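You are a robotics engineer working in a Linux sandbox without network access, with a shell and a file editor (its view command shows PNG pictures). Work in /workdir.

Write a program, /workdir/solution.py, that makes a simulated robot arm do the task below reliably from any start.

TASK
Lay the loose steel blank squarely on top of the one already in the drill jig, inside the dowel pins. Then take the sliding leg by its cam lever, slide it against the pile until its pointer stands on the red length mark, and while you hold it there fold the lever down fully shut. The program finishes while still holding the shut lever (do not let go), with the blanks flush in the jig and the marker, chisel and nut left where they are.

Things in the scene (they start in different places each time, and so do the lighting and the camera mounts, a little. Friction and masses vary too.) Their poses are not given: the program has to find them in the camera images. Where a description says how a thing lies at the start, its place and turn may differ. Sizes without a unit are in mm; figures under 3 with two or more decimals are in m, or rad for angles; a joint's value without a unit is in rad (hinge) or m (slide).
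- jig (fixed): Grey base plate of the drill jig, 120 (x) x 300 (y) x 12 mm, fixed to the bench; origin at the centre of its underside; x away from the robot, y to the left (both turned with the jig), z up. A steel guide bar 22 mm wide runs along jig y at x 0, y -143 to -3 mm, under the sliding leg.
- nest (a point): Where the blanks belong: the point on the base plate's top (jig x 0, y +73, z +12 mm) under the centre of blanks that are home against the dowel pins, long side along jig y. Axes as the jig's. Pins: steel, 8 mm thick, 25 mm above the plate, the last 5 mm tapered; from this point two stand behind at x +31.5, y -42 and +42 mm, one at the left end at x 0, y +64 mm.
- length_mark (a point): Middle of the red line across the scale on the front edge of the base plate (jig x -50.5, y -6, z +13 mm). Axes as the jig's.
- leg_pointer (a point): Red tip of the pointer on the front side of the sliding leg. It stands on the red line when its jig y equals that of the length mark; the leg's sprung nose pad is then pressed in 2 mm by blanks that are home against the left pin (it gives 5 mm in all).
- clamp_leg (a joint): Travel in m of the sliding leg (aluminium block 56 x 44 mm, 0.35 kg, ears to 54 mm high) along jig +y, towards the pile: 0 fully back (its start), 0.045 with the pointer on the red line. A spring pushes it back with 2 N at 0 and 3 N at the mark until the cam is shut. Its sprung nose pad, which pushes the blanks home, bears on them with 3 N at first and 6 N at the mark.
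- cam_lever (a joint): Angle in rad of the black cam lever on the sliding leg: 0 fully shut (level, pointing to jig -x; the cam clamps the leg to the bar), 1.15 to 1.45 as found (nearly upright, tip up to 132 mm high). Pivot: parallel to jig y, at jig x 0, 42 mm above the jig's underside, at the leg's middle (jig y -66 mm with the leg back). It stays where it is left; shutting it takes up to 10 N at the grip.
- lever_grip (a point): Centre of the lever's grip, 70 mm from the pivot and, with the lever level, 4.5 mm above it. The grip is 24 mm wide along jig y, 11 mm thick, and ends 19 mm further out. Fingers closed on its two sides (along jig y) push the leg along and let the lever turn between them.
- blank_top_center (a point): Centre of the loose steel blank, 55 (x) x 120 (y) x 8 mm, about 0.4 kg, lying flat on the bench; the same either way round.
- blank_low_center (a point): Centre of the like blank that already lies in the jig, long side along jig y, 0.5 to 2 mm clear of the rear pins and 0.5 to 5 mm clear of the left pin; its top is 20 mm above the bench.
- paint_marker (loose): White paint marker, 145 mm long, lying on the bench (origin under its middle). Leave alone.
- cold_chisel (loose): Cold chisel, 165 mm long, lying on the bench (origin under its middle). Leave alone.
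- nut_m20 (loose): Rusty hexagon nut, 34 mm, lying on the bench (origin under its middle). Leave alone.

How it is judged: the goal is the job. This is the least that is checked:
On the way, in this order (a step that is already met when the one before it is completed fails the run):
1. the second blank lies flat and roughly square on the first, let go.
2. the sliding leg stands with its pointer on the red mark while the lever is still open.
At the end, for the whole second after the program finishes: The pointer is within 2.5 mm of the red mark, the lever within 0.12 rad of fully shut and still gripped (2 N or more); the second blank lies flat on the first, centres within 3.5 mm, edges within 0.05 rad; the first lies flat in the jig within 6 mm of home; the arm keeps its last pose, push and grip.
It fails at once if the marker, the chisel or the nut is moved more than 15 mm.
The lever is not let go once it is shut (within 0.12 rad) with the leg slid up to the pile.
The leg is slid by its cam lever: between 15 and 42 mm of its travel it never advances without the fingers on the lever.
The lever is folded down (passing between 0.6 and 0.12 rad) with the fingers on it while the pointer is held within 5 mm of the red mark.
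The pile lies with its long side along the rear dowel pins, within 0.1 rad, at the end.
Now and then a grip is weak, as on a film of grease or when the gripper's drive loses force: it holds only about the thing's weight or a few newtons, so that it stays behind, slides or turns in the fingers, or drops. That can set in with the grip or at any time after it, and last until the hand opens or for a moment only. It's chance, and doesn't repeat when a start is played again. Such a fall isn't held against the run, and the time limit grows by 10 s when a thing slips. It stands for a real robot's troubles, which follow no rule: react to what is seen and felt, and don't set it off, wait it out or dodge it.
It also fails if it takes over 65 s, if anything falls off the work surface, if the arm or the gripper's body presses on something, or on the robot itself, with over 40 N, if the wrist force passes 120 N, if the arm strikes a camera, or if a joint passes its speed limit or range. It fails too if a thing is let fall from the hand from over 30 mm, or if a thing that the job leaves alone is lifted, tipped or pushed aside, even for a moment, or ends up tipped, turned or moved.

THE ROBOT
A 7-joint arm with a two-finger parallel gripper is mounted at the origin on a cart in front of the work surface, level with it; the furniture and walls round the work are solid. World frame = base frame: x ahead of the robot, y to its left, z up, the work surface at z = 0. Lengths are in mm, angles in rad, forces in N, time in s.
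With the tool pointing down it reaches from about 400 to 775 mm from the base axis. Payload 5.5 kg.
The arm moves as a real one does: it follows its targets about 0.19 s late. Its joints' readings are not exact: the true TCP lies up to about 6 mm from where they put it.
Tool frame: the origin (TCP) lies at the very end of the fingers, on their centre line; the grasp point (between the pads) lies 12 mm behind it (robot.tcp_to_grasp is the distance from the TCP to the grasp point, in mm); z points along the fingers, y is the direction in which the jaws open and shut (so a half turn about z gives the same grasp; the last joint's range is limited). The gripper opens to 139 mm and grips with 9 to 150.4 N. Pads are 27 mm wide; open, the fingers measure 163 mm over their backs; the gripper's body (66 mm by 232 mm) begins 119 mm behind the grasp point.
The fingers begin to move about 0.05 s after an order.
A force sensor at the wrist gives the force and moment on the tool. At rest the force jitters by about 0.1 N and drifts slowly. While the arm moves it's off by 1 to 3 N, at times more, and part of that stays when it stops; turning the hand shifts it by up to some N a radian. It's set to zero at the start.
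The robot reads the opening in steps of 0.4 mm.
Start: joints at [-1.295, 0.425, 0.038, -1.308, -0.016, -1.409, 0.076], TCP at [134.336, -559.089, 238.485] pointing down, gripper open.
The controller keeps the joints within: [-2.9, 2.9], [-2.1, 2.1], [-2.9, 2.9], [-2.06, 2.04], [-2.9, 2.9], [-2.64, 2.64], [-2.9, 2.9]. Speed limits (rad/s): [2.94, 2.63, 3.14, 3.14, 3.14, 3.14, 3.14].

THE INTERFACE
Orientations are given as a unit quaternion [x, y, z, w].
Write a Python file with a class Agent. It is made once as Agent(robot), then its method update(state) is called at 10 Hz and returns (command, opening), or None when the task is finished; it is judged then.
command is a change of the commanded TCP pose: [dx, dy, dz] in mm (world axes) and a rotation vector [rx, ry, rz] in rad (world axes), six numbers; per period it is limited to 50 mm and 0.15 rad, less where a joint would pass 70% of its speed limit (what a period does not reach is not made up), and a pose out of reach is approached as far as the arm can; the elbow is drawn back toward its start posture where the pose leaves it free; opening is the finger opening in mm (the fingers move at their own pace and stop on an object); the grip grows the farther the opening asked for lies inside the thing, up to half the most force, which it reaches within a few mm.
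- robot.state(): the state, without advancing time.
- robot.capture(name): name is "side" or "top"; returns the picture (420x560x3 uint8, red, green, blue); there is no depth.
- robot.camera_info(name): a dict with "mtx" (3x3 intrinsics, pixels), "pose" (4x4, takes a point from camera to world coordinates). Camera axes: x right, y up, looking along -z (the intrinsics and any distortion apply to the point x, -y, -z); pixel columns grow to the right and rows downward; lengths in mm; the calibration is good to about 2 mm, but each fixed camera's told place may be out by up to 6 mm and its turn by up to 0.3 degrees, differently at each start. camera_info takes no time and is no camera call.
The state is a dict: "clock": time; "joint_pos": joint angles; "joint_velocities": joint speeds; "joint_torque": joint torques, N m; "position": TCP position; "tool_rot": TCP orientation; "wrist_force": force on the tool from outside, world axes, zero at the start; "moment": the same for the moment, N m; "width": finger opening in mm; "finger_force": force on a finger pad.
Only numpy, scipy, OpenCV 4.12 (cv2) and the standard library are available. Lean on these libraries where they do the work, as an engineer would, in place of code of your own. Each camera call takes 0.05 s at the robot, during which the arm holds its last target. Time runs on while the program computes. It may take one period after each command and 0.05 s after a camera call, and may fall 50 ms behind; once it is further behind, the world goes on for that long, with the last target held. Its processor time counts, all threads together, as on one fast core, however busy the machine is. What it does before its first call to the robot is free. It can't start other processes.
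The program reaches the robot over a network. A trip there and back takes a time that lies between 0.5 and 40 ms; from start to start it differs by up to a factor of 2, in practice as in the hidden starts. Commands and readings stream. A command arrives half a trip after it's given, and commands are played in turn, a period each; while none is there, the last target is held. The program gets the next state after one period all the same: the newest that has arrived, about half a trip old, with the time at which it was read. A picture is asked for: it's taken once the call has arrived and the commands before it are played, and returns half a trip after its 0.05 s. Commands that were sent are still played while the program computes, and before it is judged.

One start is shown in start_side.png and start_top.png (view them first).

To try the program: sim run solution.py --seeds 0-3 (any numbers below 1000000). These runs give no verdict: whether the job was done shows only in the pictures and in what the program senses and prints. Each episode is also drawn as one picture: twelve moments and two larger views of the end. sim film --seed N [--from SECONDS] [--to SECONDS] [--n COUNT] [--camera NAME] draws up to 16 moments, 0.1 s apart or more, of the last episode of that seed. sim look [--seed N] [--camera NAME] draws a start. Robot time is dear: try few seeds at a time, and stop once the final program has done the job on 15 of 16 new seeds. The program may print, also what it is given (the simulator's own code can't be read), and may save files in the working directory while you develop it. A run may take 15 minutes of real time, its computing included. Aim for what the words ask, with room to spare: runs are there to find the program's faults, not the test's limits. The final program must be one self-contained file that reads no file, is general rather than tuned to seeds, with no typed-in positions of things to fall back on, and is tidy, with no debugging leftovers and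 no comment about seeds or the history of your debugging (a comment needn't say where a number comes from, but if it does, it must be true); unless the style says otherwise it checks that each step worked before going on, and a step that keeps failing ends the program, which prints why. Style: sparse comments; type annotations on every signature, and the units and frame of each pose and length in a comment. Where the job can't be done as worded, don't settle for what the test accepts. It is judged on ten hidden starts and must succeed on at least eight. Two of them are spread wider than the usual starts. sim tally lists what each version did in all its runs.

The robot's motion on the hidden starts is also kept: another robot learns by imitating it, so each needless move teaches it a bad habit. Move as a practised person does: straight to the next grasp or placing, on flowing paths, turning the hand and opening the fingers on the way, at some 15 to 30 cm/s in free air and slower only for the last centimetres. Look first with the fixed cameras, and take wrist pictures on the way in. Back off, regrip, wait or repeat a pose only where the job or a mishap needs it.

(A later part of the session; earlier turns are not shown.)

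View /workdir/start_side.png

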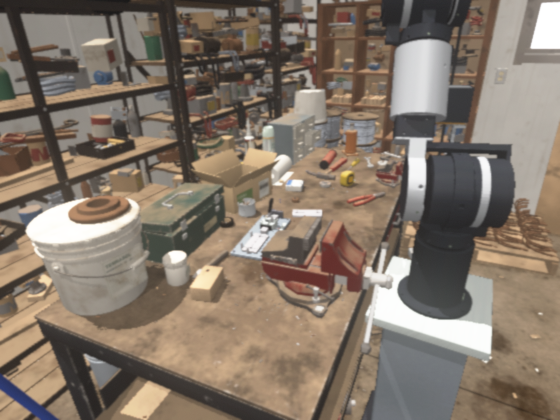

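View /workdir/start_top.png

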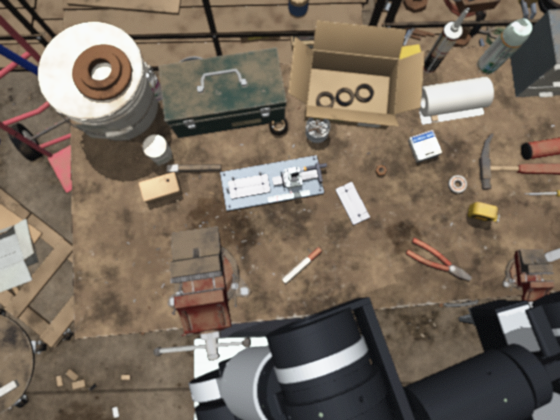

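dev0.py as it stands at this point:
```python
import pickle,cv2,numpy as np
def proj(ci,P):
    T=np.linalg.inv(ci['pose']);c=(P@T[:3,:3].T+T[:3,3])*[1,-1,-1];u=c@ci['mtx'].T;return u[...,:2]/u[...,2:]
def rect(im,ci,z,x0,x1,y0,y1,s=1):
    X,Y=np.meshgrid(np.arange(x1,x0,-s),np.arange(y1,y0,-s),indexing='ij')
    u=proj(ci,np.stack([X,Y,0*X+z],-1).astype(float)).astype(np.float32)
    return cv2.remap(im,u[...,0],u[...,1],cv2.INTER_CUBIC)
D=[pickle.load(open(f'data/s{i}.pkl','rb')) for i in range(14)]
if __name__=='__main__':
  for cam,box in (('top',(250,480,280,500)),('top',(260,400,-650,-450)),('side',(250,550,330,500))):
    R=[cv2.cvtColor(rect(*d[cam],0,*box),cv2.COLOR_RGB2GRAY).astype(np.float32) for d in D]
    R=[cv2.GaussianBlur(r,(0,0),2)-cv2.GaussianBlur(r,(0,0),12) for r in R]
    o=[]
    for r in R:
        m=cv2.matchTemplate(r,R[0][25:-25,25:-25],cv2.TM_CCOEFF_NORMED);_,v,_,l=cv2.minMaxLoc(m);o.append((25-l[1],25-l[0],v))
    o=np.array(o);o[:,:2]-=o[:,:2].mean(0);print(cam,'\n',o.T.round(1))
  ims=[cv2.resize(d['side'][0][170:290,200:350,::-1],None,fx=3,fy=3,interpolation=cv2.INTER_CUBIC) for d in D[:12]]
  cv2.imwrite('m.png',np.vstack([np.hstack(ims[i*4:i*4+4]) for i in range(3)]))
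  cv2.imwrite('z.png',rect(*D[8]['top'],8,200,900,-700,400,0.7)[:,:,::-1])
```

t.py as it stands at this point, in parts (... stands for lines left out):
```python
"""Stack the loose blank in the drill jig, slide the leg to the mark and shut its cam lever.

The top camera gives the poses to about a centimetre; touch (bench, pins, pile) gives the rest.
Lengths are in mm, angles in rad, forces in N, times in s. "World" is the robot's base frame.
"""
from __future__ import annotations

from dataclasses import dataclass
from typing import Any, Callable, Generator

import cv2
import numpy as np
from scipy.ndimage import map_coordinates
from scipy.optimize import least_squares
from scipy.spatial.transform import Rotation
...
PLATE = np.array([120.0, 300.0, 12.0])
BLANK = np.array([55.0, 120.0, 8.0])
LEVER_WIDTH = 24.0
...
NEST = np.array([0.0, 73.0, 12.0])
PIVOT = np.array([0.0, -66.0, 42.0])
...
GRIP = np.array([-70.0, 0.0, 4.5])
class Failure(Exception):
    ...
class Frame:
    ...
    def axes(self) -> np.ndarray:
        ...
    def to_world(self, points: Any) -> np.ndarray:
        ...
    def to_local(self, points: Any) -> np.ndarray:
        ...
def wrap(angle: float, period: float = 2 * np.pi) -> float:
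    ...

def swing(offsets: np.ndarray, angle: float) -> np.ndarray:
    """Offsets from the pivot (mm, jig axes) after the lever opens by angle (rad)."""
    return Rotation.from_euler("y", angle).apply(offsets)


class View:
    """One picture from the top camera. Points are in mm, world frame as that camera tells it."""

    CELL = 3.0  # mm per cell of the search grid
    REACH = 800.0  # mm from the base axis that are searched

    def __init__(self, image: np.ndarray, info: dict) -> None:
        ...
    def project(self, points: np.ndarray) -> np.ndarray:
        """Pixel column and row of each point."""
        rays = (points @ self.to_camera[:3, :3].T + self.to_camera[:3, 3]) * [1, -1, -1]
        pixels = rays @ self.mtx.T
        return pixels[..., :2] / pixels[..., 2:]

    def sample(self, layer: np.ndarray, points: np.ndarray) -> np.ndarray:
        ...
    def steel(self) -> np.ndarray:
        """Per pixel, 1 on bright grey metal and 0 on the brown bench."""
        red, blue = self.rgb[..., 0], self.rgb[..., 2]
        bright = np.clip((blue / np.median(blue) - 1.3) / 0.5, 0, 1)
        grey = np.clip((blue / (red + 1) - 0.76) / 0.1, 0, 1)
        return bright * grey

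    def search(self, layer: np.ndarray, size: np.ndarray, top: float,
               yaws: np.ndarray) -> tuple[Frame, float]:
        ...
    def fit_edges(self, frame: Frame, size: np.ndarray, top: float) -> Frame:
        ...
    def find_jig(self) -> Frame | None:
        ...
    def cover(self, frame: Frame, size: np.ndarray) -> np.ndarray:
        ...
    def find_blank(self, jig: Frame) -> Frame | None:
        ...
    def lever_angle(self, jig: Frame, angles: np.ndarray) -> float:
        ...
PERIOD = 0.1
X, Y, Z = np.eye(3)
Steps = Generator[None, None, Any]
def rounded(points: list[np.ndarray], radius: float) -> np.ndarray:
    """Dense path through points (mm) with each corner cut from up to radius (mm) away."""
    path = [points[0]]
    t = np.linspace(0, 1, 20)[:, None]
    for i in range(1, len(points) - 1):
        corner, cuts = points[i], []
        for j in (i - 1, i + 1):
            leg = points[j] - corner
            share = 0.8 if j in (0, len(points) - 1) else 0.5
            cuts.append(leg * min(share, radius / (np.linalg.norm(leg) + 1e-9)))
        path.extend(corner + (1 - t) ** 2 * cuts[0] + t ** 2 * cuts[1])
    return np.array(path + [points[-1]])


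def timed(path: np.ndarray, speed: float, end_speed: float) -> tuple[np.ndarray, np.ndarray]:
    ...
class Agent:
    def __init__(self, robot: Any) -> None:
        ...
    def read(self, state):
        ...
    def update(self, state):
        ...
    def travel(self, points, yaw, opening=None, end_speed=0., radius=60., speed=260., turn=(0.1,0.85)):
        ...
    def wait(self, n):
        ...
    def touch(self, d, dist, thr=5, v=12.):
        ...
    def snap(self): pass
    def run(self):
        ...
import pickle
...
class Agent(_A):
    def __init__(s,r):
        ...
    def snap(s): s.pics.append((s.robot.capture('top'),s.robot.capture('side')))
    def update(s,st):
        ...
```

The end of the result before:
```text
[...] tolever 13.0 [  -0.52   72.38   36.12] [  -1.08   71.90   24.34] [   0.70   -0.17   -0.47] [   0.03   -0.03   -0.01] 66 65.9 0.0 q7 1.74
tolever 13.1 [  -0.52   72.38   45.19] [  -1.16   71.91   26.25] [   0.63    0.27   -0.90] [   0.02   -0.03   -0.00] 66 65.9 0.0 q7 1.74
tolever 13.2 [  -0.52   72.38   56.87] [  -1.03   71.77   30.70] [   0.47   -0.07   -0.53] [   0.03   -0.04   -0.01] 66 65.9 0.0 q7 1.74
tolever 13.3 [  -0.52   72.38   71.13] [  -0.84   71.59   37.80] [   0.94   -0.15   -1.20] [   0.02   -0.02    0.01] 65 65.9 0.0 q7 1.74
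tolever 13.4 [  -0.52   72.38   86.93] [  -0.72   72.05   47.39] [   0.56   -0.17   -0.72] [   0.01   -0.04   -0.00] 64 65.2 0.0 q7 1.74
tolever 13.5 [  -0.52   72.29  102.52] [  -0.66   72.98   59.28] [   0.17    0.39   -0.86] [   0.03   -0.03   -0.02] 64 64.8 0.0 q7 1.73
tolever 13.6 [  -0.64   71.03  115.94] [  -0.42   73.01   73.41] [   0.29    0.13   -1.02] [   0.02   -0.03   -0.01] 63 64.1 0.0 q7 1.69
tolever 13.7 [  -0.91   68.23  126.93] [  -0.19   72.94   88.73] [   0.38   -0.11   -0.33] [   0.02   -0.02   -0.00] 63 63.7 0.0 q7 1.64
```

```bash
cd /workdir; cat > solution.py <<'E'
"""Stack the loose blank in the drill jig, slide the leg to the mark and shut its cam lever.

The top camera gives the poses to about a centimetre; touch (bench, pins, pile) gives the rest.
Lengths are in mm, angles in rad, forces in N, times in s. "World" is the robot's base frame.
"""
from __future__ import annotations

from typing import Any, Callable, Generator, NamedTuple

import cv2
import numpy as np
from scipy.ndimage import map_coordinates
from scipy.optimize import least_squares
from scipy.spatial.transform import Rotation

Steps = Generator[None, None, Any]  # yields once per control period
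X, Y, Z = np.eye(3)
PERIOD = 0.1  # s
TRIES = 4

# Sizes in mm, along the thing's own x, y, z.
PLATE = np.array([120.0, 300.0, 12.0])
BLANK = np.array([55.0, 120.0, 8.0])
FINGER = np.array([12.0, 27.0, 0.0])  # x is the closing direction
LEVER_WIDTH = 24.0
# Points in mm, jig frame; the pivot with the leg fully back.
NEST = np.array([0.0, 73.0, 12.0])
PIVOT = np.array([0.0, -66.0, 42.0])
PILE_TOP = 20.0  # mm, jig z of the first blank's top
GRIP = np.array([-70.0, 0.0, 4.5])  # mm from the pivot, jig axes, lever shut
MARK_TRAVEL = 45.0  # mm of the leg along jig y
# Rough boxes round the jig's parts: x from, x to, y from, y to, top (mm, jig frame).
JIG_PARTS = np.array([
    [-60, 60, -150, 150, 12],  # plate
    [-29, 27, 10, 131, 20],  # first blank
    [27, 36, 27, 35, 37], [27, 36, 111, 119, 37], [-4, 4, 133, 141, 37],  # pins
    [-11, 11, -143, -3, 22],  # guide bar
    [-28, 28, -88, -30, 54],  # leg
    [-30, 32, -150, -141, 40], [13, 27, -172, -88, 40],  # end stop, return spring
], float)

SPEED = 270.0  # mm/s in free air
ACCEL = 700.0  # mm/s^2
TURN_RATE = 1.42  # rad/s
WRIST_RANGE = 2.6  # rad of the last joint that are used
NEAREST = 410.0  # mm from the base axis
CARRY_HEIGHT = 60.0  # mm above the bench
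OVER_LEVER = 155.0  # mm above the bench
SLACK = 14.0  # mm allowed for the error between camera and arm
HINGE_DEPTH = 17.0  # mm above the TCP at which the lever turns between the pads


class Failure(Exception):
    """The job cannot go on."""


class Mishap(Exception):
    """A step went wrong and may be tried again."""


class Lost(Mishap):
    """The thing has left the fingers."""


class Frame:
    """A level frame: origin in mm (world) and yaw in rad about world z."""

    def __init__(self, origin: np.ndarray, yaw: float) -> None:
        self.origin, self.yaw = np.array(origin, float), float(yaw)
        cos, sin = np.cos(yaw), np.sin(yaw)
        self.axes = np.array([[cos, sin, 0], [-sin, cos, 0], [0, 0, 1]])  # rows: x, y, z

    def to_world(self, points: Any) -> np.ndarray:
        return np.asarray(points, float) @ self.axes + self.origin

    def to_local(self, points: Any) -> np.ndarray:
        return (np.asarray(points, float) - self.origin) @ self.axes.T


class Grasp(NamedTuple):
    hand: Frame  # TCP on the blank's support, x along the closing direction
    opening: float  # mm, on the way in
    span: float  # mm of blank between the pads
    margin: float  # mm from the fingers to the nearest thing


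def wrap(angle: float, period: float = 2 * np.pi) -> float:
    return (angle + period / 2) % period - period / 2


def azimuth(point: np.ndarray) -> float:
    return float(np.arctan2(point[1], point[0]))


def lattice(xs: Any, ys: Any, zs: Any) -> np.ndarray:
    return np.stack(np.meshgrid(xs, ys, zs), -1).reshape(-1, 3).astype(float)


def outside(points: np.ndarray, size: np.ndarray) -> np.ndarray:
    """How far (mm) each point lies outside a rectangle of that size centred on the origin."""
    return (np.abs(points[..., :2]) - size[:2] / 2).max(-1)


def swing(offsets: np.ndarray, angle: float) -> np.ndarray:
    """Offsets from the pivot (mm, jig axes) after the lever opens by angle."""
    return Rotation.from_euler("y", angle).apply(offsets)


class View:
    """One picture from the top camera. Points are in mm, world frame as that camera tells it."""

    CELL = 3.0  # mm per cell of the search grid
    REACH = 810.0  # mm from the base that are searched

    def __init__(self, image: np.ndarray, info: dict) -> None:
        self.rgb = image.astype(np.float32)
        self.blue = self.rgb[..., 2]
        self.mtx = np.asarray(info["mtx"])
        self.to_camera = np.linalg.inv(info["pose"])
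        xs = np.arange(230.0, self.REACH, self.CELL)
        ys = np.arange(-self.REACH, self.REACH, self.CELL)
        self.grid = lattice(xs, ys, [0]).reshape(len(ys), len(xs), 3)

    def project(self, points: np.ndarray) -> np.ndarray:
        """Pixel column and row of each point."""
        rays = (points @ self.to_camera[:3, :3].T + self.to_camera[:3, 3]) * [1, -1, -1]
        pixels = rays @ self.mtx.T
        return pixels[..., :2] / pixels[..., 2:]

    def sample(self, layer: np.ndarray, points: np.ndarray) -> np.ndarray:
        pixels = self.project(points)
        return map_coordinates(layer, [pixels[..., 1], pixels[..., 0]], order=1)

    def cover(self, frame: Frame, size: np.ndarray) -> np.ndarray:
        """Mask of the top face of a box (size in mm) that stands at frame."""
        corners = np.array([[1, 1, 2], [1, -1, 2], [-1, -1, 2], [-1, 1, 2]]) * size / 2
        pixels = self.project(frame.to_world(corners)).round().astype(np.int32)
        return cv2.fillConvexPoly(np.zeros(self.blue.shape, np.uint8), pixels, 1) > 0

    def steel(self) -> np.ndarray:
        """Per pixel, 1 on bright grey metal and 0 on the brown bench."""
        bright = np.clip((self.blue / np.median(self.blue) - 1.3) / 0.5, 0, 1)
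        grey = np.clip((self.blue / (self.rgb[..., 0] + 1) - 0.76) / 0.1, 0, 1)
        return bright * grey

    def search(self, layer: np.ndarray, size: np.ndarray, yaws: np.ndarray,
               near: np.ndarray | None = None) -> Frame | None:
        """The slab (size in mm) within reach that best stands out in layer, if one does."""
        plan = self.sample(layer, self.grid + size[2] * Z)
        radius = np.linalg.norm(self.grid, axis=-1)
        allowed = (radius > NEAREST - 60) & (radius < self.REACH)
        if near is not None:
            allowed &= np.linalg.norm((self.grid - near)[..., :2], axis=-1) < 130
        half = int((np.hypot(*size[:2]) / 2 + 20) / self.CELL)
        steps = np.arange(-half, half + 1) * self.CELL
        cells = lattice(steps, steps, [0]).reshape(len(steps), len(steps), 3)
        best, best_score = None, 0.35
        for yaw in yaws:
            beyond = outside(Frame(np.zeros(3), yaw).to_local(cells), size)
            face, rim = beyond < 0, (beyond > 3) & (beyond < 15)
            kernel = (face / face.sum() - rim / rim.sum()).astype(np.float32)
            scores = cv2.filter2D(plan, -1, kernel, borderType=cv2.BORDER_CONSTANT)
            _, score, _, (col, row) = cv2.minMaxLoc(scores, allowed.astype(np.uint8))
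            if score > best_score:
                best, best_score = Frame(self.grid[row, col], yaw), score
        return best

    def fit_edges(self, frame: Frame, size: np.ndarray) -> Frame:
        """Refine the frame under a bright slab (size in mm) on the outline of its top."""
        normals = np.repeat([X, -X, Y, -Y], 30, axis=0)
        along = np.tile(np.linspace(-0.85, 0.85, 30), 4)[:, None] * normals[:, [1, 0, 2]]
        outline = (normals + along + 2 * Z) * size / 2
        # Unknowns: shift in x and y, turn, and how far glare widens the outline.
        model = np.column_stack([normals[:, :2], np.cross(outline, normals)[:, 2], np.ones(120)])
        for span in (12.0, 6.0, 5.0):
            offsets = np.linspace(-span, span, 25)
            probes = outline[:, None] + offsets[:, None] * normals[:, None]
            profiles = self.sample(self.blue, frame.to_world(probes))
            fall = np.maximum(-np.gradient(profiles, axis=1), 0) ** 2 + 1e-6
            edges = fall @ offsets / fall.sum(1)
            shift = least_squares(lambda p: model @ p - edges, np.zeros(4), lambda p: model.copy(),
                                  loss="soft_l1", f_scale=0.5).x
            frame = Frame(frame.to_world([shift[0], shift[1], 0]), frame.yaw + shift[2])
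        return frame

    def find_jig(self) -> Frame:
        frame = self.search(self.steel(), PLATE, np.arange(-0.8, 0.81, 0.08))
        if frame is None:
            raise Failure("the jig is not in view")
        return self.fit_edges(frame, PLATE)

    def find_gaps(self, jig: Frame) -> np.ndarray:
        """Gaps (mm) from the first blank to the rear pins and to the left pin."""
        low = self.fit_edges(Frame(jig.to_world(NEST - [1, 2.5, 0]), jig.yaw), BLANK)
        return np.clip((NEST - jig.to_local(low.origin))[:2], 0.8, [2.0, 5.0])

    def find_blank(self, jig: Frame, before: View | None = None,
                   near: np.ndarray | None = None) -> Frame:
        """Frame under the loose blank. On the jig it shows as a change since the view before."""
        on_jig = np.zeros_like(self.blue)
        if before is not None:
            white = np.median(before.blue[self.cover(Frame(jig.to_world(NEST), jig.yaw), BLANK)])
            on_jig[np.minimum(before.blue, self.blue) > white - 15] = 0.5
            on_jig[self.blue > before.blue + 15] = 1.0
        layer = np.where(self.cover(jig, PLATE + [4, 4, 0]), on_jig, self.steel())
        frame = self.search(layer, BLANK, np.arange(0, np.pi, np.pi / 24), near)
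        if frame is None:
            raise Failure("the loose blank is not in view")
        x, y, _ = jig.to_local(frame.origin)
        tops = [top for x0, x1, y0, y1, top in JIG_PARTS if x0 < x < x1 and y0 < y < y1]
        return self.fit_edges(Frame(frame.origin + max(tops, default=0.0) * Z, frame.yaw), BLANK)

    def find_lever(self, jig: Frame, angles: np.ndarray, travels: np.ndarray) -> tuple[float, float]:
        """The lever angle and leg travel (mm) at which the black grip best fits the picture."""
        across = np.linspace(-10, 10, 5)
        grip = GRIP + lattice(np.linspace(-19, 19, 9), across, np.linspace(-5, 5, 5))
        past_tip = GRIP + lattice([25, 29], across, [0])
        light = np.minimum(self.rgb.max(-1), 120)
        pivots = PIVOT + travels[:, None, None] * Y

        def seen(points: np.ndarray, angle: float) -> np.ndarray:
            return self.sample(light, jig.to_world(pivots + swing(points, angle))).mean(1)

        # What lies past the tip shows only as far as the lever lies down.
        costs = np.array([seen(grip, a) - 0.5 * np.cos(a) ** 4 * seen(past_tip, a) for a in angles])
        i, j = np.unravel_index(costs.argmin(), costs.shape)
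        return float(angles[i]), float(travels[j])

    def find_obstacles(self, jig: Frame, blank: Frame) -> np.ndarray:
        """Points on the things round the blank that stand higher than its underside."""
        steps = np.arange(-105.0, 106.0, self.CELL)
        around = lattice(steps, steps, [BLANK[2]])
        around = blank.to_world(around[outside(around, BLANK) > 7])
        around = around[outside(jig.to_local(around), PLATE) > 5]
        smooth = np.log(cv2.GaussianBlur(self.rgb, (0, 0), 0.7) + 10)
        tint = np.column_stack([self.sample(smooth[..., 0] - smooth[..., 1], around),
                                self.sample(smooth[..., 2], around)])
        found = [around[(tint - np.median(tint, axis=0) > [0.12, 0.65]).any(1)]]  # red or pale
        for x0, x1, y0, y1, top in JIG_PARTS[JIG_PARTS[:, 4] > blank.origin[2] + 1]:
            found.append(jig.to_world(lattice(np.r_[x0:x1:6, x1], np.r_[y0:y1:6, y1], [top])))
        points = np.vstack(found)
        return points[outside(blank.to_local(points), BLANK) < 50]


def choose_grasp(blank: Frame, obstacles: np.ndarray, by_ends: bool) -> Grasp:
    """The grasp that keeps the open fingers farthest from the blank and obstacles (mm, world)."""
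    frame = Frame(blank.origin, blank.yaw + by_ends * np.pi / 2)
    span = BLANK[int(by_ends)]
    points = frame.to_local(obstacles)
    gaps = np.arange(9.5 if by_ends else SLACK, 4.0, -1.5)
    best, best_merit = None, -np.inf
    for along in np.arange(-12.0, 13.0, 3.0):
        chosen, margin = [], np.inf
        for side in (1, -1):
            fingers = side * (span / 2 + gaps[:, None] + FINGER[0] / 2) * X + along * Y
            free = outside(points - fingers[:, None], FINGER).min(1, initial=np.inf)
            room = np.minimum(gaps, free)
            chosen.append(gaps[room.argmax() if room.max() > 0 else 0])
            margin = min(margin, room.max())
        merit = margin - 0.2 * abs(along)
        if merit > best_merit:
            hand = Frame(frame.to_world([(chosen[0] - chosen[1]) / 2, along, 0]), frame.yaw)
            best, best_merit = Grasp(hand, span + sum(chosen), span, margin), merit
    return best


def rounded(points: list[np.ndarray], radius: float = 70.0) -> np.ndarray:
    """Dense path through points (mm) with each corner cut from up to radius (mm) away."""
    path = [points[0]]
    t = np.linspace(0, 1, 20)[:, None]
    for i in range(1, len(points) - 1):
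        cuts = []
        for j in (i - 1, i + 1):
            leg = points[j] - points[i]
            share = 0.7 if j in (0, len(points) - 1) else 0.5
            cuts.append(leg * min(share, radius / (np.linalg.norm(leg) + 1e-9)))
        path.extend(points[i] + (1 - t) ** 2 * cuts[0] + t ** 2 * cuts[1])
    return np.array(path + [points[-1]])


def timed(path: np.ndarray, end_speed: float) -> tuple[np.ndarray, np.ndarray]:
    """Evenly spaced points (mm) along path and their times (s), from rest to end_speed (mm/s)."""
    length = np.r_[0, np.cumsum(np.linalg.norm(np.diff(path, axis=0), axis=1) + 1e-6)]
    s, ds = np.linspace(0, length[-1], max(5, int(length[-1] / 3)), retstep=True)
    points = np.column_stack([np.interp(s, length, axis) for axis in path.T])
    bend = np.linalg.norm(np.diff(points, 2, axis=0), axis=1) / ds ** 2
    limit = np.r_[0, np.minimum(SPEED ** 2, ACCEL / (bend + 1e-9)), end_speed ** 2]
    speed = np.sqrt((limit + 2 * ACCEL * np.abs(s[:, None] - s)).min(1))
    return points, np.r_[0, np.cumsum(2 * ds / (speed[1:] + speed[:-1]))]


class Arm:
    """Readings, targets and moves of the downward-pointing hand; mm and N in the world frame."""

    def __init__(self, state: dict) -> None:
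        self.read(state)
        self.target, self.sent_target = self.position.copy(), self.position.copy()
        self.sent_rotation = Rotation.from_quat(state["tool_rot"])
        self.yaw = azimuth(self.sent_rotation.apply(Y))  # of the closing direction
        self.opening = self.width
        self.wrist_zero = state["joint_pos"][6] + self.yaw - azimuth(self.position)
        self.watch: Callable[[], None] | None = None

    def read(self, state: dict) -> None:
        self.position = np.array(state["position"], float)
        self.force = np.array(state["wrist_force"], float)
        self.width = float(state["width"])
        self.grip = float(state["finger_force"])

    def command(self) -> tuple[np.ndarray, float]:
        rotation = Rotation.from_euler("xz", [np.pi, self.yaw + np.pi / 2])
        turn = (rotation * self.sent_rotation.inv()).as_rotvec()
        change = np.r_[self.target - self.sent_target, turn]
        self.sent_target, self.sent_rotation = self.target.copy(), rotation
        return change, float(self.opening)

    def yaws_for(self, hand: Frame) -> list[float]:
        """The yaws, half a turn apart, that give this grasp within the last joint's range."""
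        centre = self.wrist_zero + azimuth(hand.origin)
        turns = wrap(hand.yaw - centre, np.pi) + np.pi * np.arange(-1, 2)
        return [centre + turn for turn in turns if abs(turn) < WRIST_RANGE]

    def nearest_yaw(self, hand: Frame, start: float) -> float:
        return min(self.yaws_for(hand), key=lambda yaw: abs(yaw - start))

    def step(self, periods: int = 1) -> Steps:
        for _ in range(periods):
            yield
            if self.watch:
                self.watch()

    def plan(self, points: list[np.ndarray], yaw: float, end_speed: float = 0.0) -> list[Frame]:
        """One hand pose per period along points; the hand turns on the middle of the way."""
        path, times = timed(rounded([self.target, *points]), end_speed)
        count = int(np.ceil(max(times[-1], abs(yaw - self.yaw) / (0.59 * TURN_RATE)) / PERIOD))
        shares = np.linspace(0, 1, max(count, 2) + 1)[1:]
        turned = np.cumsum(np.interp(shares, [0.15, 0.29, 0.76, 0.9], [0, 1, 1, 0]))
        yaws = self.yaw + (yaw - self.yaw) * turned / turned[-1]
        places = np.column_stack([np.interp(shares * times[-1], times, axis) for axis in path.T])
        return [Frame(*pose) for pose in zip(places, yaws)]

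    def follow(self, poses: list[Frame], opening: float) -> Steps:
        openings = np.interp(np.linspace(0, 1, len(poses)), [0.2, 0.7], [self.opening, opening])
        for pose, self.opening in zip(poses, openings):
            self.target, self.yaw = pose.origin, pose.yaw
            yield from self.step()

    def lower(self, floor: float, speed: float, force: float, zero: float) -> Steps:
        """Go down at speed (mm/s) to world z floor; True if stopped by force above the reading zero."""
        while self.force[2] - zero < force:
            if self.target[2] <= floor + 1e-6:
                return False
            self.target = self.target - min(speed * PERIOD, self.target[2] - floor) * Z
            yield from self.step()
        self.target = np.r_[self.target[:2], self.position[2]]
        return True

    def release(self, opening: float) -> Steps:
        self.watch, self.opening = None, opening
        for _ in range(10):
            yield
            if self.width > opening - 3:
                return
        raise Failure("the fingers do not open")


class Agent:
    def __init__(self, robot: Any) -> None:
        self.robot = robot
        self.arm = Arm(robot.state())
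        self.bench = 0.0  # mm, the arm's z reading with the fingertips on the bench
        self.job = self.run()

    def update(self, state: dict) -> tuple[np.ndarray, float] | None:
        self.arm.read(state)
        try:
            next(self.job)
        except StopIteration:
            return None
        except Failure as failure:
            print(f"Stopped: {failure}.")
            return None
        return self.arm.command()

    def run(self) -> Steps:
        self.first_view = view = self.look()
        self.seen_jig = view.find_jig()  # where the camera puts it
        self.jig = self.seen_jig  # where the arm finds it, corrected by touch
        self.gaps = view.find_gaps(self.jig)
        self.lever_angle, _ = view.find_lever(self.jig, np.arange(1.05, 1.55, 0.01), np.zeros(1))
        yield from self.stack_blank()
        yield from self.clamp_pile()

    def look(self) -> View:
        return View(self.robot.capture("top"), self.robot.camera_info("top"))

    def look_again(self, spot: np.ndarray) -> Steps:
        """Swing the arm out of the camera's view of spot (mm, world) and return a new view."""
        arm = self.arm
        bearing = azimuth(spot) + 0.6
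        aside = Frame(np.zeros(3), bearing).to_world([500, 0, 230])
        yaw = arm.yaw + bearing - azimuth(arm.target)
        yield from arm.follow(arm.plan([np.r_[arm.target[:2], 230], aside], yaw), arm.opening)
        yield from arm.step(2)
        return self.look()

    # The blank

    def stack_blank(self) -> Steps:
        arm, view = self.arm, self.first_view
        home = blank = view.find_blank(self.seen_jig)
        extra = 0.0
        for _ in range(TRIES + 1):
            obstacles = view.find_obstacles(self.seen_jig, blank)
            grasp = choose_grasp(blank, obstacles, by_ends=False)
            hemmed_in = grasp.margin < 3 and np.linalg.norm(blank.origin - home.origin) > 30
            if hemmed_in and blank.origin[2] < PILE_TOP:
                grasp = choose_grasp(blank, obstacles, by_ends=True)
            try:
                yield from self.pick(grasp)
                if grasp.span == BLANK[0]:
                    yield from self.place(blank, extra)
                    return
            except Lost as mishap:
                print(f"Trying again: {mishap}.")
            except Mishap as mishap:
                print(f"Trying again: {mishap}.")
                extra += 4.0
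            if arm.watch:
                yield from self.put_back(home, grasp)
            elif self.gripped and np.linalg.norm(arm.position - self.picked_at) < 25:
                continue  # it stayed behind, where it was
            spot = arm.position
            yield from arm.release(grasp.opening)
            view = yield from self.look_again(spot)
            blank = view.find_blank(self.seen_jig, self.first_view, spot)
        raise Failure("the blank could not be laid in the jig")

    def pick(self, grasp: Grasp) -> Steps:
        arm, self.gripped = self.arm, False
        nest = Frame(self.jig.to_world(NEST), self.jig.yaw)
        yaw = min(arm.yaws_for(grasp.hand),
                  key=lambda y: abs(y - arm.yaw) + 1.5 * abs(arm.nearest_yaw(nest, y) - y))
        spot = grasp.hand.origin + self.bench * Z
        way = [spot + 10 * Z]
        if np.linalg.norm((arm.target - spot)[:2]) > 100:
            past_jig = azimuth(arm.target) > azimuth(spot)
            way.insert(0, spot + (210 if past_jig else 100) * Z)
        else:
            yield from arm.release(grasp.opening)
            way.insert(0, spot + 35 * Z)
        zero = arm.force[2]
        yield from arm.follow(arm.plan(way, yaw, 14.0), grasp.opening)
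        floor = spot[2] + (1.5 if grasp.hand.origin[2] >= PILE_TOP else -12.0)
        if (yield from arm.lower(floor, 14.0, 4.0, zero)):
            if grasp.hand.origin[2] == 0 and abs(arm.position[2]) < 7.5:
                self.bench = arm.position[2]
            arm.target = arm.target + 1.2 * Z
        for arm.opening in (grasp.opening - 4, grasp.span + 10, grasp.span + 2):
            yield from arm.step()
        arm.opening = grasp.span - 10
        for _ in range(6):
            yield from arm.step()
            if arm.grip > 40:
                break
        if abs(arm.width - grasp.span) > 3:
            raise Lost("the fingers did not close on the blank")

        def still_held() -> None:
            if arm.width < grasp.span - 4:
                arm.watch = None
                raise Lost("the blank slipped out of the fingers")

        arm.watch, self.gripped, self.picked_at = still_held, True, arm.position

    def carry_route(self, end: np.ndarray, yaw: float, in_hand: float) -> list[Frame]:
        """The tightest low way round the lever to end (mm, world), or else the way over it."""
        arm, jig = self.arm, self.jig
        tip = swing(GRIP - [19, 0, 6], self.lever_angle)[0]
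        lever = jig.to_world(PIVOT + lattice(np.linspace(min(tip, -14), 14, 4), [-18, 0, 18], [0]))
        load = BLANK + [2 * FINGER[0], 2 * abs(in_hand), 0]

        def route(height: float, *via: np.ndarray) -> list[Frame]:
            level = [np.r_[point[:2], self.bench + height] for point in (arm.target, *via, end)]
            return arm.plan([*level, end], yaw, 40.0)

        for detour in (0, 90, 110, 130, 155, 180):
            via = [jig.to_world(PIVOT - [detour, 15, 0])] if detour else []
            poses = route(CARRY_HEIGHT, *via)
            if detour and min(np.hypot(*pose.origin[:2]) for pose in poses) < NEAREST:
                break
            if min(outside(pose.to_local(lever), load).min() for pose in poses) > SLACK + 3:
                return poses
        return route(OVER_LEVER + 15)

    def place(self, blank: Frame, extra: float) -> Steps:
        """Come down clear of the pins (by extra mm more than usual), feel for them and let go."""
        arm, jig = self.arm, self.jig
        yaw = arm.nearest_yaw(Frame(jig.to_world(NEST), jig.yaw), arm.yaw)
        turn = yaw - arm.yaw
        in_hand = Frame(blank.origin, jig.yaw - turn).to_local(arm.target)[1]  # mm off centre
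        # TCP with the blank home on the pile: mm, jig frame.
        seat = np.array([0.0, NEST[1] + in_hand, self.bench + PILE_TOP])
        # Along the blank the camera's error cancels, except as far as the blank is turned.
        short_y = 8.0 + extra + SLACK * abs(np.sin(turn / 2))
        short = np.array([max(SLACK + extra, short_y - in_hand), short_y])
        zero = arm.force[2] - 4.0
        above = jig.to_world(seat + np.r_[-short, 19.0])
        yield from arm.follow(self.carry_route(above, yaw, in_hand), arm.opening)
        zero = arm.force[2]
        if (yield from arm.lower(seat[2] + 5.5, 40.0, 5.0, zero)):
            yield from self.press_flat(seat[2], zero)
        corner = yield from self.feel_pins(seat, short, zero)

        arm.target = jig.to_world(np.r_[corner - self.gaps, arm.target[2]])
        landed = yield from arm.lower(seat[2] - 9, 12.0, 4.5, zero)
        if landed and arm.position[2] > seat[2] + 3:
            yield from arm.lower(seat[2], 12.0, 20.0, zero)
        height = arm.position[2] - seat[2]
        if not landed or height > 8:
            raise Mishap("the blank does not lie on the pile")
        yield from arm.release(BLANK[0] + 9)
        off = jig.to_local(arm.position)[:2] - (corner - self.gaps)
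        print(f"Blank laid {off[0]:+.1f}, {off[1]:+.1f} mm from the first.")
        self.jig = Frame(jig.to_world([corner[0], 0, self.bench + min(height, 1.0)]), jig.yaw)

    def press_flat(self, seat: float, zero: float) -> Steps:
        """Level a blank that has shifted in the fingers on the pile (TCP at world z seat, mm)."""
        arm = self.arm
        yield from arm.lower(seat, 15.0, 22.0, zero)
        yield from arm.step(2)
        if arm.position[2] > seat + 7.5:
            raise Mishap("the blank is caught above the pile")
        arm.target = np.r_[arm.target[:2], arm.position[2] + 4.5]
        yield from arm.step(4)

    def feel_pins(self, seat: np.ndarray, short: np.ndarray, zero: float) -> Steps:
        """Move slantwise into the pins; returns the TCP's x, y (mm, jig frame) at the contacts."""
        arm, jig = self.arm, self.jig
        corner = np.full(2, np.nan)
        free = [arm.force]
        while np.isnan(corner).any():
            push = (jig.axes @ (np.median(free[-6:], axis=0) - arm.force))[:2]
            if np.isnan(corner).all() and arm.force[2] - zero > 5 + np.abs(push).max():
                yield from self.press_flat(seat[2], zero)
                push = np.zeros(2)
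            if np.abs(push).max() < 1.5 or len(free) < 3:
                free.append(arm.force)
            here, aim = jig.to_local(arm.position), jig.to_local(arm.target)
            for axis in np.flatnonzero(np.isnan(corner)):
                # Rubbing along one side's pins must not pass for meeting the other's.
                if len(free) > 2 and push[axis] > 3.0 + 0.6 * max(push[1 - axis], 0):
                    corner[axis] = here[axis] - 0.2
                    aim[axis] = corner[axis] - self.gaps[axis]
                elif aim[axis] > seat[axis] + short[axis] + 9:
                    raise Mishap("the pins were not felt")
                else:
                    aim[axis] += 15.0 * PERIOD
            arm.target = jig.to_world(aim)
            yield from arm.step()
        yield from arm.step(2)
        return corner

    def put_back(self, home: Frame, grasp: Grasp) -> Steps:
        """Lay the blank flat on the free patch of bench that it came from."""
        arm = self.arm
        hand = Frame(home.origin, home.yaw + (grasp.span == BLANK[1]) * np.pi / 2)
        high = OVER_LEVER + 30
        way = [np.r_[arm.target[:2], high], home.origin + high * Z, home.origin + 30 * Z]
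        try:
            yield from arm.follow(arm.plan(way, arm.nearest_yaw(hand, arm.yaw), 25.0), arm.opening)
            yield from arm.lower(self.bench, 25.0, 20.0, arm.force[2])
            yield from arm.step(2)
        except Lost as mishap:
            print(f"Trying again: {mishap}.")

    # The lever

    def clamp_pile(self) -> Steps:
        arm, travel = self.arm, 0.0
        for attempt in range(TRIES):
            try:
                back = yield from self.take_lever(travel, SLACK + 3 + 3 * attempt)
                mark = yield from self.slide_leg(back)
                yield from self.fold_lever(mark)
                return
            except Mishap as mishap:
                print(f"Trying again: {mishap}.")
            yield from arm.release(LEVER_WIDTH + 2 * SLACK)
            view = yield from self.look_again(self.jig.to_world(PIVOT))
            self.lever_angle, travel = view.find_lever(
                self.seen_jig, np.arange(0, 1.55, 0.02), np.arange(0, MARK_TRAVEL + 2, 1.5))
        raise Failure("the leg could not be clamped at the mark")

    def lever_y(self) -> float:
        """Jig y (mm) of the lever, which the spring holds against the trailing finger."""
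        return self.jig.to_local(self.arm.position)[1] - (self.arm.width - LEVER_WIDTH) / 2

    def lever_force(self) -> np.ndarray:
        """Force of the lever on the hand, jig axes."""
        return self.jig.axes @ (self.arm.force - self.free_force)

    def lever_held(self) -> None:
        if self.arm.width < LEVER_WIDTH - 1.2 and self.arm.grip < 1:
            raise Lost("the lever slipped out of the fingers")

    def take_lever(self, travel: float, gap: float) -> Steps:
        """Grip the lever from gap mm a side, leg at travel mm; returns its jig y with the leg back."""
        arm, jig = self.arm, self.jig
        grip = PIVOT + swing(GRIP, self.lever_angle) + [0, travel + 2, -self.robot.tcp_to_grasp]
        hand = Frame(jig.to_world(grip), jig.yaw + np.pi / 2)
        high = self.bench + OVER_LEVER + 5
        way = [np.r_[hand.origin[:2], high], hand.origin]
        if arm.target[2] < high:
            way.insert(0, np.r_[arm.target[:2], high])
        else:
            way[0][2] = arm.target[2]
        poses = arm.plan(way, arm.nearest_yaw(hand, arm.yaw))
        zero = arm.force[2]

        def way_free() -> None:
            if arm.force[2] - zero > 15:
                arm.target = arm.position + 3 * Z
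                raise Mishap("a finger came down on the lever")

        arm.watch = way_free
        yield from arm.follow(poses, LEVER_WIDTH + 2 * gap)
        free, found, width = [], None, arm.width
        for _ in range(14):
            arm.opening = max(arm.opening - 6, LEVER_WIDTH - 2)
            yield from arm.step()
            if not free or (found is None and arm.grip < 0.4):
                free.append(arm.force)
                self.free_force, width = np.mean(free[-3:], axis=0), arm.width
                continue
            side = self.lever_force()[1]
            if found is None:
                reach = max((width + arm.width) / 2 - LEVER_WIDTH, 0) / 2
                found = jig.to_local(arm.position)[1] + np.sign(side) * reach
                arm.watch = None
            if side > 3:  # give way rather than force the leg into its back stop
                arm.target = arm.target + max(found - jig.to_local(arm.target)[1], 0) * jig.axes[1]
            if arm.width < LEVER_WIDTH + 0.5:
                arm.watch = self.lever_held
                return found - travel
        raise Lost("the fingers did not close on the lever")

    def slide_leg(self, back: float) -> Steps:
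        """Push from jig y back (mm) until the nose pad bears 6 N; returns the lever's jig y there."""
        arm, jig = self.arm, self.jig
        drag, marks, speed = [], [], 0.0
        for _ in range(60):
            ahead = jig.to_local(arm.target)[1] - back
            speed = min(speed + 25, np.interp(ahead, [26, 40], [70, 11]))
            arm.target = arm.target + speed * PERIOD * jig.axes[1]
            yield from arm.step()
            travel = self.lever_y() - back
            beyond_spring = -self.lever_force()[1] - (2 + travel / MARK_TRAVEL)
            if 8 < travel < 35:
                drag.append(beyond_spring)
            pad = beyond_spring - (np.clip(np.median(drag), -1, 2) if drag else 0.5)
            marks = marks + [self.lever_y() + (6 - pad) / 1.45] if pad > 4 else []  # 1.45 N/mm
            if arm.width > LEVER_WIDTH + 2:
                yield from self.renew_grip()
            elif len(marks) > 1 and pad > 5.3:
                mark = float(np.mean(marks[-3:]))
                if abs(mark - back - MARK_TRAVEL) > 6:
                    raise Mishap(f"the leg is blocked after {travel:.0f} mm")
                arm.target = arm.target - 1.5 * jig.axes[1]  # the arm's lag, not yet moved
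                print(f"Leg at the mark after {mark - back:.1f} mm.")
                return mark
            elif travel > MARK_TRAVEL + 8:
                break
        raise Mishap("the leg did not meet the pile")

    def renew_grip(self) -> Steps:
        """Open a little and close again; the trailing finger keeps the leg from springing back."""
        arm = self.arm
        print("Renewing a weak grip on the lever.")
        yield from arm.release(LEVER_WIDTH + 7)
        yield from arm.step()
        for arm.opening in (LEVER_WIDTH + 2, LEVER_WIDTH - 2):
            yield from arm.step()
        arm.watch = self.lever_held
        yield from arm.step(2)

    def fold_lever(self, mark: float) -> Steps:
        """Swing the lever down to its stop while keeping it at jig y mark (mm)."""
        arm, jig = self.arm, self.jig
        centre = PIVOT - HINGE_DEPTH * Z  # of the TCP's arc: mm, jig frame

        def polar(point: np.ndarray) -> tuple[float, float]:
            x, _, z = jig.to_local(point) - centre
            return float(np.hypot(x, z)), float(np.arctan2(z, -x))

        radius, aim = polar(arm.target)
        shut = aim - self.lever_angle
        y, rate, stalled = jig.to_local(arm.target)[1], 0.0, 0
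        while stalled < 1:
            rate = min(rate + 0.25, np.interp(aim - shut, [0.05, 0.4], [0.2, 0.9]))  # rad/s
            aim -= rate * PERIOD
            outward = swing(-X, polar(arm.position)[1])
            radius += np.clip(0.04 * self.lever_force() @ outward, -1, 1)
            y += 0.2 * (mark - self.lever_y())
            point = centre + swing(-radius * X, aim)
            if point[2] < 12:
                raise Mishap("the lever did not reach its stop")
            arm.target = jig.to_world([point[0], y, point[2]])
            height = arm.position[2]
            yield from arm.step()
            near = polar(arm.position)[1] - shut < 0.15
            stalled = near and height - arm.position[2] < 0.35 and self.lever_force()[2] > 18
        arm.target = np.r_[arm.target[:2], arm.position[2] - 1.5]
        yield from arm.step(3)
        print(f"Lever shut, pointer {self.lever_y() - mark:+.1f} mm from the mark, grip {arm.grip:.0f} N.")
E
sed -i '/zero = arm.force\[2\] - 4.0/d' solution.py
cat > dbg.py <<'E'

import pickle, os
_A=Agent
class Agent(_A):
    """development wrapper: log, optional injected fault, and a look at the result after letting go"""
    def __init__(s,r):
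        s.log=[]; s.pics=[]; s.ft=None; s.fdone=False; s.t0={}
        super().__init__(r)
        s.key=int(abs(r.camera_info('top')['pose'][0][3])*1000)
    def look(s):
        im,ci=s.robot.capture('top'),s.robot.camera_info('top'); s.pics.append((im,ci)); return View(im,ci)
    def run(s):
        yield from super().run()
        print('T',round(s.log[-1][1]['clock'],1))
        if INSPECT: yield from s.inspect()
    def inspect(s):
        yield from s.arm.step(8)
        s.arm.target=s.arm.position.copy(); yield from s.arm.step(3)
        yield from s.arm.release(45)
        yield from s.look_again(s.jig.to_world(NEST))
    def update(s,st):
        o=super().update(st)
        g=s.job;n=[]
        while g is not None and hasattr(g,'gi_code'): n.append(g.gi_code.co_name); g=g.gi_yieldfrom
        ph='/'.join(x[:9] for x in n if x not in('run','step','stack_blank','clamp_pile'))
        s.t0.setdefault(ph,st['clock'])
        if o is not None and FAULT and not s.fdone:
            fp,dt,op,dur=FAULT
            if s.ft is None and ph==fp and st['clock']-s.t0[ph]>=dt: s.ft=st['clock']; print('inject',round(s.ft,1))
            if s.ft is not None:
                if st['clock']-s.ft>dur or o[1]>op+2: s.fdone=True
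                else: o=(o[0],op)
        s.log.append((ph,st,s.arm.target.copy(),s.arm.opening,s.arm.yaw))
        if o is None:
            print('key',s.key)
            pickle.dump((s.log,s.pics,s.seen_jig.origin,s.jig.yaw,s.jig.origin),open(f'/workdir/data/k{s.key}.pkl','wb'))
        return o
E
cat > go.py <<'E'
import sys,subprocess,re,os
seeds=sys.argv[1]; fault=sys.argv[2] if len(sys.argv)>2 else 'None'
open('t.py','w').write(open('solution.py').read()+f'\nFAULT={fault}\nINSPECT=True\n'+open('dbg.py').read())
r=subprocess.run(['sim','run','t.py','--seeds',seeds],capture_output=True,text=True);t=r.stdout+r.stderr
for s,k in re.findall(r'seed (\d+):.*?key (\d+)',t,re.S): os.rename(f'data/k{k}.pkl',f'data/l{s}.pkl')
print('\n'.join(l.replace("peaks (forces smoothed over 0.04 s; joint_speed as a share of its limit)","") for l in t.splitlines() if not re.search('key |printed:|drawn',l)))
E
cat > show.py <<'E'
import pickle,sys,re
from solution import *
f=lambda v,n=1:' '.join(f'{x:6.{n}f}' for x in v)
log,pics,o,y,o2=pickle.load(open(f'data/l{sys.argv[1]}.pkl','rb'));j=Frame(o2,y)
print('corr',Frame(o,y).to_local(o2))
for ph,s,t,op,yaw in log:
  if re.search(sys.argv[2],ph):
    print(f"{ph[:19]:19s}{s['clock']:5.1f}",f(j.to_local(t)),'|',f(j.to_local(s['position'])),'|',f(j.axes@s['wrist_force']),'|',f(j.axes@s['moment'],2),f"| {op:.0f} {s['width']:.1f} {s['finger_force']:.1f}")
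E
cat > res.py <<'E'
import pickle,sys
from solution import *
T=[]
for sd in sys.argv[1:]:
    log,pics,o,y,o2=pickle.load(open(f'data/l{sd}.pkl','rb'));j=Frame(o,y)
    v0=View(*pics[0]);v=View(*pics[-1])
    top=v.fit_edges(Frame(j.to_world(NEST+8*Z),y),BLANK)
    # leg travel: shift of the leg's rear strip and of the pointer between first and last picture
    def strip(v,d): return v.sample(v.blue,j.to_world(lattice(np.arange(16,27,2.),np.arange(-86,-45,1.)+d,[34])))
    ds=np.arange(30,55,.1);c=[np.corrcoef(strip(v0,0),strip(v,d))[0,1] for d in ds]
    print(sd,'top',(j.to_local(top.origin)-NEST)[:2].round(1),round(top.yaw-y,3),'low0',-v0.find_gaps(j).round(1),'travel',ds[np.argmax(c)].round(1),round(max(c),2),'lever',v.find_lever(j,np.arange(0,1.5,.02),np.arange(0,50,.5)),'corr',j.to_local(o2).round(1),'q4',min(l[1]['joint_pos'][3] for l in log).round(2))
    Xg,Yg=np.meshgrid(np.arange(70,-110,-.6),np.arange(165,-180,-.6),indexing='ij')
    T.append(np.dstack([v.sample(v.rgb[...,c],j.to_world(np.dstack([Xg,Yg,0*Xg+13]))) for c in(2,1,0)]).astype(np.uint8))
while len(T)%3:T.append(T[0]*0)
cv2.imwrite('m.png',np.vstack([np.hstack(T[i:i+3]) for i in range(0,len(T),3)]))
E
cat > dev2.py <<'E'
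from solution import *
from dev0 import D
import time
T=[]
for i,d in enumerate(D):
    v=View(*d['top']);j=v.find_jig();b=v.find_blank(j);t=time.process_time();ob=v.find_obstacles(j,b);g=choose_grasp(b,ob,False)
    print(i,b.to_local(g.hand.origin).round(1),g.opening,round(g.margin,1),v.find_lever(j,np.arange(1.05,1.55,.01),np.zeros(1)),v.find_lever(j,np.arange(0,1.55,.02),np.arange(0,47,1.5)),round(time.process_time()-t,3))
    o=v.project(b.origin).astype(int)-40;c=cv2.resize(d['top'][0][o[1]:o[1]+80,o[0]:o[0]+80,::-1],None,fx=4,fy=4,interpolation=cv2.INTER_CUBIC)
    for p in (v.project(ob)-o+.5)*4: cv2.circle(c,p.astype(int),1,(255,0,0))
    for s in(1,-1): cv2.polylines(c,[((v.project(g.hand.to_world(np.array([[0,13.5,0],[12,13.5,0],[12,-13.5,0],[0,-13.5,0]])*[s,1,1]+[s*g.opening/2,0,8]))-o+.5)*4).astype(int)],True,(0,255,0))
    T.append(c)
T.append(c*0);cv2.imwrite('z.png',np.vstack([np.hstack(T[i:i+5]) for i in(0,5,10)]))
E
python3 dev2.py
```

View /workdir/z.png

```text
0 [0. 0. 0.] 83.0 14.0 (1.3000000000000003, 0.0) (0.0, 46.5) 0.061
1 [0. 0. 0.] 83.0 14.0 (1.2500000000000002, 0.0) (0.0, 6.0) 0.061
2 [0. 0. 0.] 83.0 14.0 (1.2300000000000002, 0.0) (0.0, 46.5) 0.059
3 [0. 0. 0.] 83.0 14.0 (1.3800000000000003, 0.0) (0.0, 0.0) 0.061
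4 [0. 0. 0.] 83.0 14.0 (1.2900000000000003, 0.0) (0.0, 46.5) 0.059
5 [0. 0. 0.] 83.0 14.0 (1.2000000000000002, 0.0) (0.0, 0.0) 0.06
6 [0. 0. 0.] 83.0 14.0 (1.3200000000000003, 0.0) (0.0, 25.5) 0.06
7 [0. 0. 0.] 83.0 14.0 (1.2800000000000002, 0.0) (0.0, 30.0) 0.06
8 [ 0. -6.  0.] 83.0 14.0 (1.2800000000000002, 0.0) (0.0, 46.5) 0.06
9 [0. 0. 0.] 83.0 14.0 (1.3000000000000003, 0.0) (0.0, 3.0) 0.06
10 [0. 0. 0.] 83.0 14.0 (1.3900000000000003, 0.0) (0.0, 22.5) 0.059
11 [0. 0. 0.] 83.0 14.0 (1.2400000000000002, 0.0) (0.0, 34.5) 0.059
12 [0. 0. 0.] 83.0 14.0 (1.2000000000000002, 0.0) (0.0, 30.0) 0.059
13 [0. 0. 0.] 83.0 14.0 (1.3600000000000003, 0.0) (0.0, 6.0) 0.059
```

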